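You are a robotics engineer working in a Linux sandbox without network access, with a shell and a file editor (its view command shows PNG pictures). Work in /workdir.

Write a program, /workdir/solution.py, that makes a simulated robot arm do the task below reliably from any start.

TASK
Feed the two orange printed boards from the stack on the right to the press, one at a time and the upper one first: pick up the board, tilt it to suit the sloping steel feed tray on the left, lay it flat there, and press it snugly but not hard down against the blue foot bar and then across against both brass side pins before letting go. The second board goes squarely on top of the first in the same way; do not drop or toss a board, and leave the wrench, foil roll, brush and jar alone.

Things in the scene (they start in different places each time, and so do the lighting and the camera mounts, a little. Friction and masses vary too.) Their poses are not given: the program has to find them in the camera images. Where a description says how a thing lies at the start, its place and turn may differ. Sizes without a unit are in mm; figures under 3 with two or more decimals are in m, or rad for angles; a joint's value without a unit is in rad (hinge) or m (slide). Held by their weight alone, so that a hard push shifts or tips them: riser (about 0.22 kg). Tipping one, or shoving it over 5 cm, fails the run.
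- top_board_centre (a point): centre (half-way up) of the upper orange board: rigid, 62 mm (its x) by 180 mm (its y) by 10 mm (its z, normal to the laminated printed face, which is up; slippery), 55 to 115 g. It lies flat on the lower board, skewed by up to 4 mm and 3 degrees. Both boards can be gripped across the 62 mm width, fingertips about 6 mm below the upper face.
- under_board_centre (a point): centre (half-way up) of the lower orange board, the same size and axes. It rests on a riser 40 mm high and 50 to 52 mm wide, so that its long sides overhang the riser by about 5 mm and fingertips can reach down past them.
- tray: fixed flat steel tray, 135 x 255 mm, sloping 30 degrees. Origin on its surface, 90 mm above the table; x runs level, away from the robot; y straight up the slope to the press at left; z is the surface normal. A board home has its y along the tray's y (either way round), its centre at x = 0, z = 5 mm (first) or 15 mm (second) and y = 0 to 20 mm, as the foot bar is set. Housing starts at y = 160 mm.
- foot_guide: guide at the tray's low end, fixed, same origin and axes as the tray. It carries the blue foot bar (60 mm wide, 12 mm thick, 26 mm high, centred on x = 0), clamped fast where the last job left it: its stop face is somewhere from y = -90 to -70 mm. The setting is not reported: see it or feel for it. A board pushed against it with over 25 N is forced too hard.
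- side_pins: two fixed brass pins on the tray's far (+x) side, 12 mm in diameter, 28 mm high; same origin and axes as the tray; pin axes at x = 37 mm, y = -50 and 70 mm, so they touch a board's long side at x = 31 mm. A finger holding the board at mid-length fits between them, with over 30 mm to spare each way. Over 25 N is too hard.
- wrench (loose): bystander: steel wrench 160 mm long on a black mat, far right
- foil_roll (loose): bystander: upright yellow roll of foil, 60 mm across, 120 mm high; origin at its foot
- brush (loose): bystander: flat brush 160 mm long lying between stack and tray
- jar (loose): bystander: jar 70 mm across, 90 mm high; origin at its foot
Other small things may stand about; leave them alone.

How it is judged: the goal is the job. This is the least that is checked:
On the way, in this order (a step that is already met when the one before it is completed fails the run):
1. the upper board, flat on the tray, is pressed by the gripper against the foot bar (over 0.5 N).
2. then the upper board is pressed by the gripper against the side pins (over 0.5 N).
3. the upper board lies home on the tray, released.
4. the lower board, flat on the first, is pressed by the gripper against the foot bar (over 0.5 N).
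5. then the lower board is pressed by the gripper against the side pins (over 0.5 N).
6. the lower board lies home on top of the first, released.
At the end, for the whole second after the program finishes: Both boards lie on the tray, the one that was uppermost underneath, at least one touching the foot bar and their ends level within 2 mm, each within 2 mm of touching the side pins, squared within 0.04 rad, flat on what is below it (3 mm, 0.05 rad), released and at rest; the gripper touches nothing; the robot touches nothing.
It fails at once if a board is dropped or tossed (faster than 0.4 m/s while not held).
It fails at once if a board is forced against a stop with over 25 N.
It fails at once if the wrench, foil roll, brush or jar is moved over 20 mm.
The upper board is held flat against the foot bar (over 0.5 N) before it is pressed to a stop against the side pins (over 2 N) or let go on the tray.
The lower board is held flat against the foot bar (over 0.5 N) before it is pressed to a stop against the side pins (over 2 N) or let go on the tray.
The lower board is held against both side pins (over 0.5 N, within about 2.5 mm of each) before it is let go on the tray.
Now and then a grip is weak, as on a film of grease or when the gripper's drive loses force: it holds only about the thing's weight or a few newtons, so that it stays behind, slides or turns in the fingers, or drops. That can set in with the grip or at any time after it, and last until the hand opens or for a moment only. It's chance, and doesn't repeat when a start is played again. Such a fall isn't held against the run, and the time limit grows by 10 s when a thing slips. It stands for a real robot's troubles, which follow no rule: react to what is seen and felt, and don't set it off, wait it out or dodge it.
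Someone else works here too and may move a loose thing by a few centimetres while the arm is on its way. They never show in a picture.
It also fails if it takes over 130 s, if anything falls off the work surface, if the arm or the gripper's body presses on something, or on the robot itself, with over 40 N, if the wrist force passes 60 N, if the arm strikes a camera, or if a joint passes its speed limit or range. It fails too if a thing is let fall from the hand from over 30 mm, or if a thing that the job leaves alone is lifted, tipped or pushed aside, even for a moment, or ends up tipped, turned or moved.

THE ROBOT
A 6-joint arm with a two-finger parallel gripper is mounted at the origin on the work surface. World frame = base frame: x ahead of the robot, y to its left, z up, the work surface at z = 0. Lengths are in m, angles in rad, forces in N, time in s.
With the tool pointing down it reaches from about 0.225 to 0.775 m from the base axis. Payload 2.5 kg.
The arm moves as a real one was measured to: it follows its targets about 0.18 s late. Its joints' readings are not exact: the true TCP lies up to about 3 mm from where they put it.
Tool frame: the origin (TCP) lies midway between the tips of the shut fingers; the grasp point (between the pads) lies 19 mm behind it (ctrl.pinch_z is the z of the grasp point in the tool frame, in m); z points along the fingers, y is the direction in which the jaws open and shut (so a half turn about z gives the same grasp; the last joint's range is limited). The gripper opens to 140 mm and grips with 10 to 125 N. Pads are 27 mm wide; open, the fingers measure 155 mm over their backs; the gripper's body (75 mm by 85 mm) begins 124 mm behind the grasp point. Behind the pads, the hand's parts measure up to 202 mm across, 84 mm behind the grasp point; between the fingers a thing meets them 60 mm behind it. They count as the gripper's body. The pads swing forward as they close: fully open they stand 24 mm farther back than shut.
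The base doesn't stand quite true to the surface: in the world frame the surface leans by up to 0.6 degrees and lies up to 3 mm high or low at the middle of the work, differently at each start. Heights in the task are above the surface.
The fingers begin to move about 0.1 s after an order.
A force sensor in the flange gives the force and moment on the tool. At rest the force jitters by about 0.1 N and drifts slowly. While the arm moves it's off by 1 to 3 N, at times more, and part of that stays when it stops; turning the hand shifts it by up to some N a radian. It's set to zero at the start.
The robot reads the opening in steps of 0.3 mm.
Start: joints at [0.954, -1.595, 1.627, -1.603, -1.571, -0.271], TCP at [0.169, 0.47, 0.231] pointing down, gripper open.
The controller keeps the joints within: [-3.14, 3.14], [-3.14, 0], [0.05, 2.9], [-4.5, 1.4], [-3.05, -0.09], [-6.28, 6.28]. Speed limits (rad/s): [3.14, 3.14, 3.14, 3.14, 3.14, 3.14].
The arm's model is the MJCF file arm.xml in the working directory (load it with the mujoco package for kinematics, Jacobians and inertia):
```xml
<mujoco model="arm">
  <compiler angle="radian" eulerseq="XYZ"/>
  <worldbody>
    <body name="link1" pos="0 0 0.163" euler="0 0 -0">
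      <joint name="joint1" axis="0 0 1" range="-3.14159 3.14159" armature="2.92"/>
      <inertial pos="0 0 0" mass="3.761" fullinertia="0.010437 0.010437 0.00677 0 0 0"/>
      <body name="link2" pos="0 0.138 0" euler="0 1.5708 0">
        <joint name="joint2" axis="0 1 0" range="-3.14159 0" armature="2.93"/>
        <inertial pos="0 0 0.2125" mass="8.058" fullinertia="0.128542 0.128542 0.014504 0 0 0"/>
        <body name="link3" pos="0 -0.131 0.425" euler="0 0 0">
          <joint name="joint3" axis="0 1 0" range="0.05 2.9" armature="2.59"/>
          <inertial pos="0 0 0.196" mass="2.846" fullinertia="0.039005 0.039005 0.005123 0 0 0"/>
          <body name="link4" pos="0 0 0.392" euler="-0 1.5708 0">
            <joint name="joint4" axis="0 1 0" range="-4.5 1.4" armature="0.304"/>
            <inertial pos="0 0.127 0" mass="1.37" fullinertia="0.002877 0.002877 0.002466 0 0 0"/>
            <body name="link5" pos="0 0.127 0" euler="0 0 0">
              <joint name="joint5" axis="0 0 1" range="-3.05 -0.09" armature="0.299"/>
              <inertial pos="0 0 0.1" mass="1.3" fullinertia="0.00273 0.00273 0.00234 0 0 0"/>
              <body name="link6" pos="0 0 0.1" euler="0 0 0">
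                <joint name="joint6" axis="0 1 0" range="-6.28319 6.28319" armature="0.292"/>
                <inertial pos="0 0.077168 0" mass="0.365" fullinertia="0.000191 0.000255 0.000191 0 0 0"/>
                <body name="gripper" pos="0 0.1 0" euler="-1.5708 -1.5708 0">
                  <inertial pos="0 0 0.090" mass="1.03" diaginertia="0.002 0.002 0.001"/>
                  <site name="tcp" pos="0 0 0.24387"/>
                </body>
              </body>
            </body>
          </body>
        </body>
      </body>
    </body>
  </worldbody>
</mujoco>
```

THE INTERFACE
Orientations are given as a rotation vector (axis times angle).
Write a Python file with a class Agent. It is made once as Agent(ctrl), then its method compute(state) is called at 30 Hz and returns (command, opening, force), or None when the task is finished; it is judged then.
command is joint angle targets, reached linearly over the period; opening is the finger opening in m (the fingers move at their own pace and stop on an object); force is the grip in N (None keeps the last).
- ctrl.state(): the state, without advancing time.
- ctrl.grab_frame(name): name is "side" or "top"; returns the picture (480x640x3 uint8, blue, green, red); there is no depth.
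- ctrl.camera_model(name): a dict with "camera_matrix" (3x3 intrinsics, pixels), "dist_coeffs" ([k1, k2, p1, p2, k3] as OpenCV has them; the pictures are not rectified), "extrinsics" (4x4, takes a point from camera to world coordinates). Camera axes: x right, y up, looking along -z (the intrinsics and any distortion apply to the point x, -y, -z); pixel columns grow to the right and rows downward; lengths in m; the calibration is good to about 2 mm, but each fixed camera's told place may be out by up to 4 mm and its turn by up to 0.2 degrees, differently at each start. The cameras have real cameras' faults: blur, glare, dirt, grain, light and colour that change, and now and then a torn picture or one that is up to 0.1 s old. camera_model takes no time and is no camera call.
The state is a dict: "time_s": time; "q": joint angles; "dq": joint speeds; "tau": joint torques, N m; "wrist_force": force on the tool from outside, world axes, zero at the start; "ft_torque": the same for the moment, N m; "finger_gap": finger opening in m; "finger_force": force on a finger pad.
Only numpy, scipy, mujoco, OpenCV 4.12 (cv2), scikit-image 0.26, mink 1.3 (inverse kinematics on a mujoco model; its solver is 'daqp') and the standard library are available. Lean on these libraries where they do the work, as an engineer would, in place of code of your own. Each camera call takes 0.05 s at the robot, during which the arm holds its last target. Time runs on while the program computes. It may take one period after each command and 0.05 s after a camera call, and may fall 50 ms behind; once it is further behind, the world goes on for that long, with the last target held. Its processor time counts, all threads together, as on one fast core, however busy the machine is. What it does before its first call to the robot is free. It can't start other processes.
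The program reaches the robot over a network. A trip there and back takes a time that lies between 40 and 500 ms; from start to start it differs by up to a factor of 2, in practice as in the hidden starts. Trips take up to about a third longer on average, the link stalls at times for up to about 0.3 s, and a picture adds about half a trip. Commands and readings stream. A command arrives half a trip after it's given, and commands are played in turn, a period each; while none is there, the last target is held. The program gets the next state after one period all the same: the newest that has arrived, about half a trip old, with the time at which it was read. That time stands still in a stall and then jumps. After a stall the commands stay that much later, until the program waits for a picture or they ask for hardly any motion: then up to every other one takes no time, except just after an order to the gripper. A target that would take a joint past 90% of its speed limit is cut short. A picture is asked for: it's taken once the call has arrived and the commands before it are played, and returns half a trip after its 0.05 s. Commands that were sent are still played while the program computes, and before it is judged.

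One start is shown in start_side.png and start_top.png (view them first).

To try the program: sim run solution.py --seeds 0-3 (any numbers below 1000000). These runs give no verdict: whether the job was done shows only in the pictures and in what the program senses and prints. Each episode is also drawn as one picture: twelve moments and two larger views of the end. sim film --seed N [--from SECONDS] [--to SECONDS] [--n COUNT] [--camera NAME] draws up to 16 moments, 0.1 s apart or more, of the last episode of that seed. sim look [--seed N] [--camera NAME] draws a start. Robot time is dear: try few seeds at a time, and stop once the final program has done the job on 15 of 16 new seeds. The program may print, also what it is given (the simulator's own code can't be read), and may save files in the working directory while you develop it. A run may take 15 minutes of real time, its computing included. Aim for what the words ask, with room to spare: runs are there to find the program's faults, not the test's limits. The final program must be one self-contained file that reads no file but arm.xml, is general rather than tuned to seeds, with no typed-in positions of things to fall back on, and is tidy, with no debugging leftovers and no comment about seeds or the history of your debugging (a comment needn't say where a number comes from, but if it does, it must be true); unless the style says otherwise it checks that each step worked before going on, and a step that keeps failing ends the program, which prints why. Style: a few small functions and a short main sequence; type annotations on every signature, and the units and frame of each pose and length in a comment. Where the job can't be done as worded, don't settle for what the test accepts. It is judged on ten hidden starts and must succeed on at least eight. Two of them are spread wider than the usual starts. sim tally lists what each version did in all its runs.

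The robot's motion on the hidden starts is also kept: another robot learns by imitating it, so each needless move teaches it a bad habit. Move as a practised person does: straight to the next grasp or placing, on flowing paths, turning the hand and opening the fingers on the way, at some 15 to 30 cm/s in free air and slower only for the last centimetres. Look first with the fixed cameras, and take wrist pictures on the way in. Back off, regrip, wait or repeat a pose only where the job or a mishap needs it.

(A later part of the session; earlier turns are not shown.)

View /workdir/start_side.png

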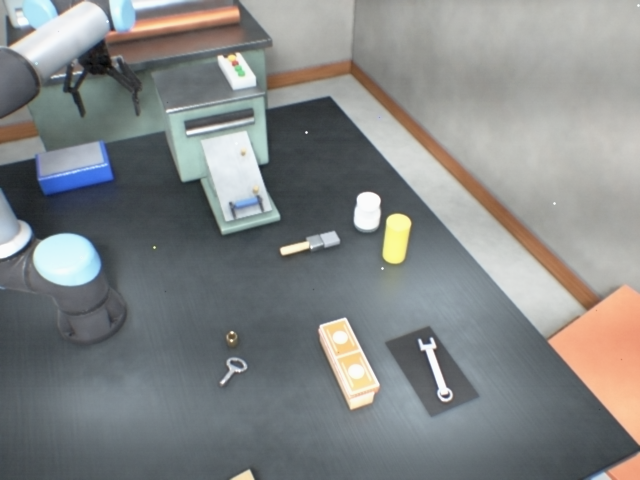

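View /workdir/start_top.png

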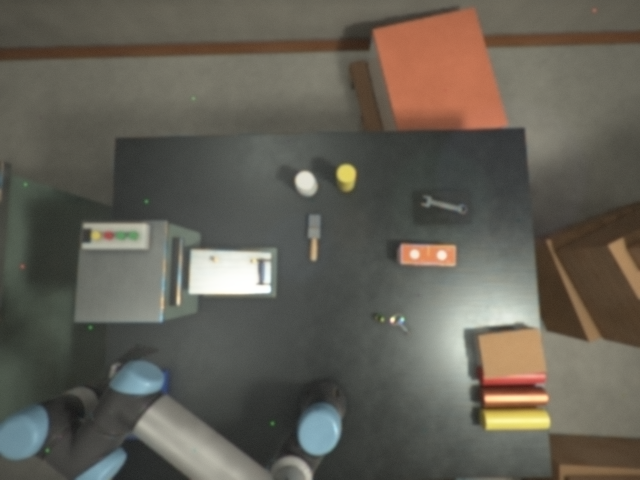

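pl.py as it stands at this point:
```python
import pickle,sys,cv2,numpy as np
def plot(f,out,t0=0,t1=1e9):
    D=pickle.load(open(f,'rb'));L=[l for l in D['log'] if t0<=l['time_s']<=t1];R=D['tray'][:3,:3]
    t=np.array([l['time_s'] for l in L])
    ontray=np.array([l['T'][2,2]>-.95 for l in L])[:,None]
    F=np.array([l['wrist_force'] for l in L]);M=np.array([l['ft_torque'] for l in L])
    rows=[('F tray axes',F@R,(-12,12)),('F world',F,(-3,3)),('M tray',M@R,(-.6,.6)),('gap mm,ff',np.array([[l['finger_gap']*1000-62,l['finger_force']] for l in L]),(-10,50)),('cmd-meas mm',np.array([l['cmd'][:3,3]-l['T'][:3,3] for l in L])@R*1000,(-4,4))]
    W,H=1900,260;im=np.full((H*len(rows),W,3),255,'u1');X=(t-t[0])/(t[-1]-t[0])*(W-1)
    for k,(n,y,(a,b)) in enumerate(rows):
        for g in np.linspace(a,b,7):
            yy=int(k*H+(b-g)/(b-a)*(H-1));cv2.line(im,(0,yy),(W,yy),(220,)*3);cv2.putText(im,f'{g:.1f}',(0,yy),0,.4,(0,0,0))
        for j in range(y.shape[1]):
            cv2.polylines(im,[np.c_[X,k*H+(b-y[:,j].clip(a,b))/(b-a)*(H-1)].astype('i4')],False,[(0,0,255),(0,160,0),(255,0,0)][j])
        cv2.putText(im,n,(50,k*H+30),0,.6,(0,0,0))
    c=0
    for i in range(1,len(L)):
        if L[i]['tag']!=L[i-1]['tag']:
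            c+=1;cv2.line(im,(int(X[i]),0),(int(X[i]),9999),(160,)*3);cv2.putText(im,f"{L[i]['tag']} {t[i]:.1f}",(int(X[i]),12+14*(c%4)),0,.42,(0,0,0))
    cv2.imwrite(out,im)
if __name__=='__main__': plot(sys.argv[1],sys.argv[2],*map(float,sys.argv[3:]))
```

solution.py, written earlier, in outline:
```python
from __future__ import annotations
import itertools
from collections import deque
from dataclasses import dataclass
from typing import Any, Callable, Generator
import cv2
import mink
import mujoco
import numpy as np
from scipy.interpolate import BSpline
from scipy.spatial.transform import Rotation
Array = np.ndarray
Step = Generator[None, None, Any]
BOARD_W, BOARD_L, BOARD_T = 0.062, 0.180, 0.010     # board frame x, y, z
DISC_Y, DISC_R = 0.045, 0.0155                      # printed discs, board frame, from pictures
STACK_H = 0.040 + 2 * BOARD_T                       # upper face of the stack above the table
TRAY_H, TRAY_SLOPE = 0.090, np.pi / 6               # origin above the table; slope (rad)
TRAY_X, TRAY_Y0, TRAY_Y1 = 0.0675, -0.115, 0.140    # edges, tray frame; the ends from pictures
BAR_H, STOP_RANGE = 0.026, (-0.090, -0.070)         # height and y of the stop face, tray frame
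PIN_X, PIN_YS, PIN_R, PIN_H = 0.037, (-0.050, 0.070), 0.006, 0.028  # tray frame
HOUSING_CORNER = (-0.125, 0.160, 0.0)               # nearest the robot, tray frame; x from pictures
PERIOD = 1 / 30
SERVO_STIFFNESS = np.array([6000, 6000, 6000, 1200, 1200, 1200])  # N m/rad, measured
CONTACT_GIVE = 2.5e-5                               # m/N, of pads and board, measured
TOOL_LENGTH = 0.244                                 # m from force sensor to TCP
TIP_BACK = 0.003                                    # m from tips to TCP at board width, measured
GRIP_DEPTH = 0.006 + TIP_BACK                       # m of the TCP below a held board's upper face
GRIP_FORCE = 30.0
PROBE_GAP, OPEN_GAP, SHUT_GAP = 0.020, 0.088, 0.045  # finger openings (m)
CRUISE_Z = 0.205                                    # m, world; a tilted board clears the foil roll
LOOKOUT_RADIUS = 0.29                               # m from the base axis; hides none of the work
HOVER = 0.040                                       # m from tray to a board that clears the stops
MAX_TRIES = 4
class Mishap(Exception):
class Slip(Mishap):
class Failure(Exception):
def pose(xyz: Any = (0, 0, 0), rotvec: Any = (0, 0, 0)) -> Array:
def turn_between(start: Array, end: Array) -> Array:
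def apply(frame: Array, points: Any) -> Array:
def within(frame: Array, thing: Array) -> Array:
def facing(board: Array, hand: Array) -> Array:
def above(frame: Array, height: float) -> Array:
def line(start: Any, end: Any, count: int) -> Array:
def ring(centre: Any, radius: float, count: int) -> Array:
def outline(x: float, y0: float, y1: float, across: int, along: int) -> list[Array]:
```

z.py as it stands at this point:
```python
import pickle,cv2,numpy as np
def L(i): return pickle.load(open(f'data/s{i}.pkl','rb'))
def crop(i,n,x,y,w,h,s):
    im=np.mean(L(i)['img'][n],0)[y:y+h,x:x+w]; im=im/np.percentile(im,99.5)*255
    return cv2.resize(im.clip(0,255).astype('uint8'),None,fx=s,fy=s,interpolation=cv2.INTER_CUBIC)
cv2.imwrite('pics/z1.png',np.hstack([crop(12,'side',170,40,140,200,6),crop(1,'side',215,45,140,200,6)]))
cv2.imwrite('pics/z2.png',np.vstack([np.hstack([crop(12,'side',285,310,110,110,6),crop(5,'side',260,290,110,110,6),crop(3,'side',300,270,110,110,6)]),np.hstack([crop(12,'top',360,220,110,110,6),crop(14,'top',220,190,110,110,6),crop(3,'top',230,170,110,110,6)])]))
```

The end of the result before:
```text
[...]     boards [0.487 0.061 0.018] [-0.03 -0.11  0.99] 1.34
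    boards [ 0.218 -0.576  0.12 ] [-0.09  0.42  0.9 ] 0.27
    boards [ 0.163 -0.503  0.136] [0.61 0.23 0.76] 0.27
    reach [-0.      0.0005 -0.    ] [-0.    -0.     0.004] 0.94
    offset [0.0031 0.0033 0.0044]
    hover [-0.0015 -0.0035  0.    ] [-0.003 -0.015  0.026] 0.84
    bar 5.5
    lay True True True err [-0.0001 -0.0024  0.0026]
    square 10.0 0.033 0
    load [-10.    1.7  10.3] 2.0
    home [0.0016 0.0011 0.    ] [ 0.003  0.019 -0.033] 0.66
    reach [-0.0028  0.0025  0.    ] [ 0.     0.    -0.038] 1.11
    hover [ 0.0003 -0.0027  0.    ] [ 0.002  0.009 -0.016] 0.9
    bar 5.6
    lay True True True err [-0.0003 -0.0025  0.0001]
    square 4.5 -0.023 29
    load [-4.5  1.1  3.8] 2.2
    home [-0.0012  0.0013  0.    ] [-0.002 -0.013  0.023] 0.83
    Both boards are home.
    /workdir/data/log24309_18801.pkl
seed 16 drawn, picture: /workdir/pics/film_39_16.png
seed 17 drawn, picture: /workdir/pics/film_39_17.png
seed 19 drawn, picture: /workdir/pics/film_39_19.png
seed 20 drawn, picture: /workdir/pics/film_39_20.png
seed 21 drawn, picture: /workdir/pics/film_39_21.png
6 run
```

```bash
cd /workdir; python - <<'E'
import pickle,cv2,numpy as np
from solution import *
P=pickle.load(open('data/run18.pkl','rb'))['pics'];Q=pickle.load(open('data/run16.pkl','rb'))['pics']
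print([(round(p[0],1),p[1]) for p in Q])
i=[k for k,p in enumerate(Q) if p[1]=='top'][1]
z=lambda im:cv2.resize(im[220:400,220:460],(640,480),interpolation=cv2.INTER_CUBIC)
cv2.imwrite('pics/z1.png',np.vstack([np.hstack([P[0][2],P[1][2],P[2][2]]),np.hstack([z(Q[i-1][2]),z(Q[i+1][2]),z(Q[-1][2])])]))
V=[View(p[2],p[3]) for p in P[:2]]
around=nudges(span(0.015, 0.005), span(0.015, 0.005), yaw=span(0.12, 0.04))
for patch in orange_patches(V,STACK_H,3):
    g,_=best(V,BOARD_EDGES[::2],patch@around);print(patch[:3,3],[(f[0][:3,3].round(3),f[1]) for f in [fit(v,BOARD_EDGES,g) for v in V]])
E
python pl.py data/run16.pkl pics/p0.png 45 110
```

View /workdir/pics/z1.png

View /workdir/pics/p0.png

```text
[(0.0, 'side'), (0.0, 'top'), (5.0, 'side'), (12.2, 'side'), (27.9, 'side'), (31.1, 'side'), (38.7, 'side'), (39.4, 'side'), (44.7, 'side'), (46.8, 'side'), (46.8, 'top'), (50.3, 'side'), (72.6, 'side'), (74.8, 'side'), (74.8, 'top'), (78.1, 'side')]
[0.714 0.044 0.06 ] [(array([0.704, 0.034, 0.06 ]), 0.5563674569129944), (array([0.713, 0.047, 0.06 ]), 0.1811434030532837)]
[ 0.542 -0.228  0.06 ] [(array([ 0.54 , -0.201,  0.06 ]), 0.4620704650878906), (array([ 0.543, -0.214,  0.06 ]), 0.40166163444519043)]
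[ 0.538 -0.16   0.06 ] [(array([ 0.54 , -0.177,  0.06 ]), 0.5693722367286682), (array([ 0.541, -0.18 ,  0.06 ]), 0.6740314364433289)]
```

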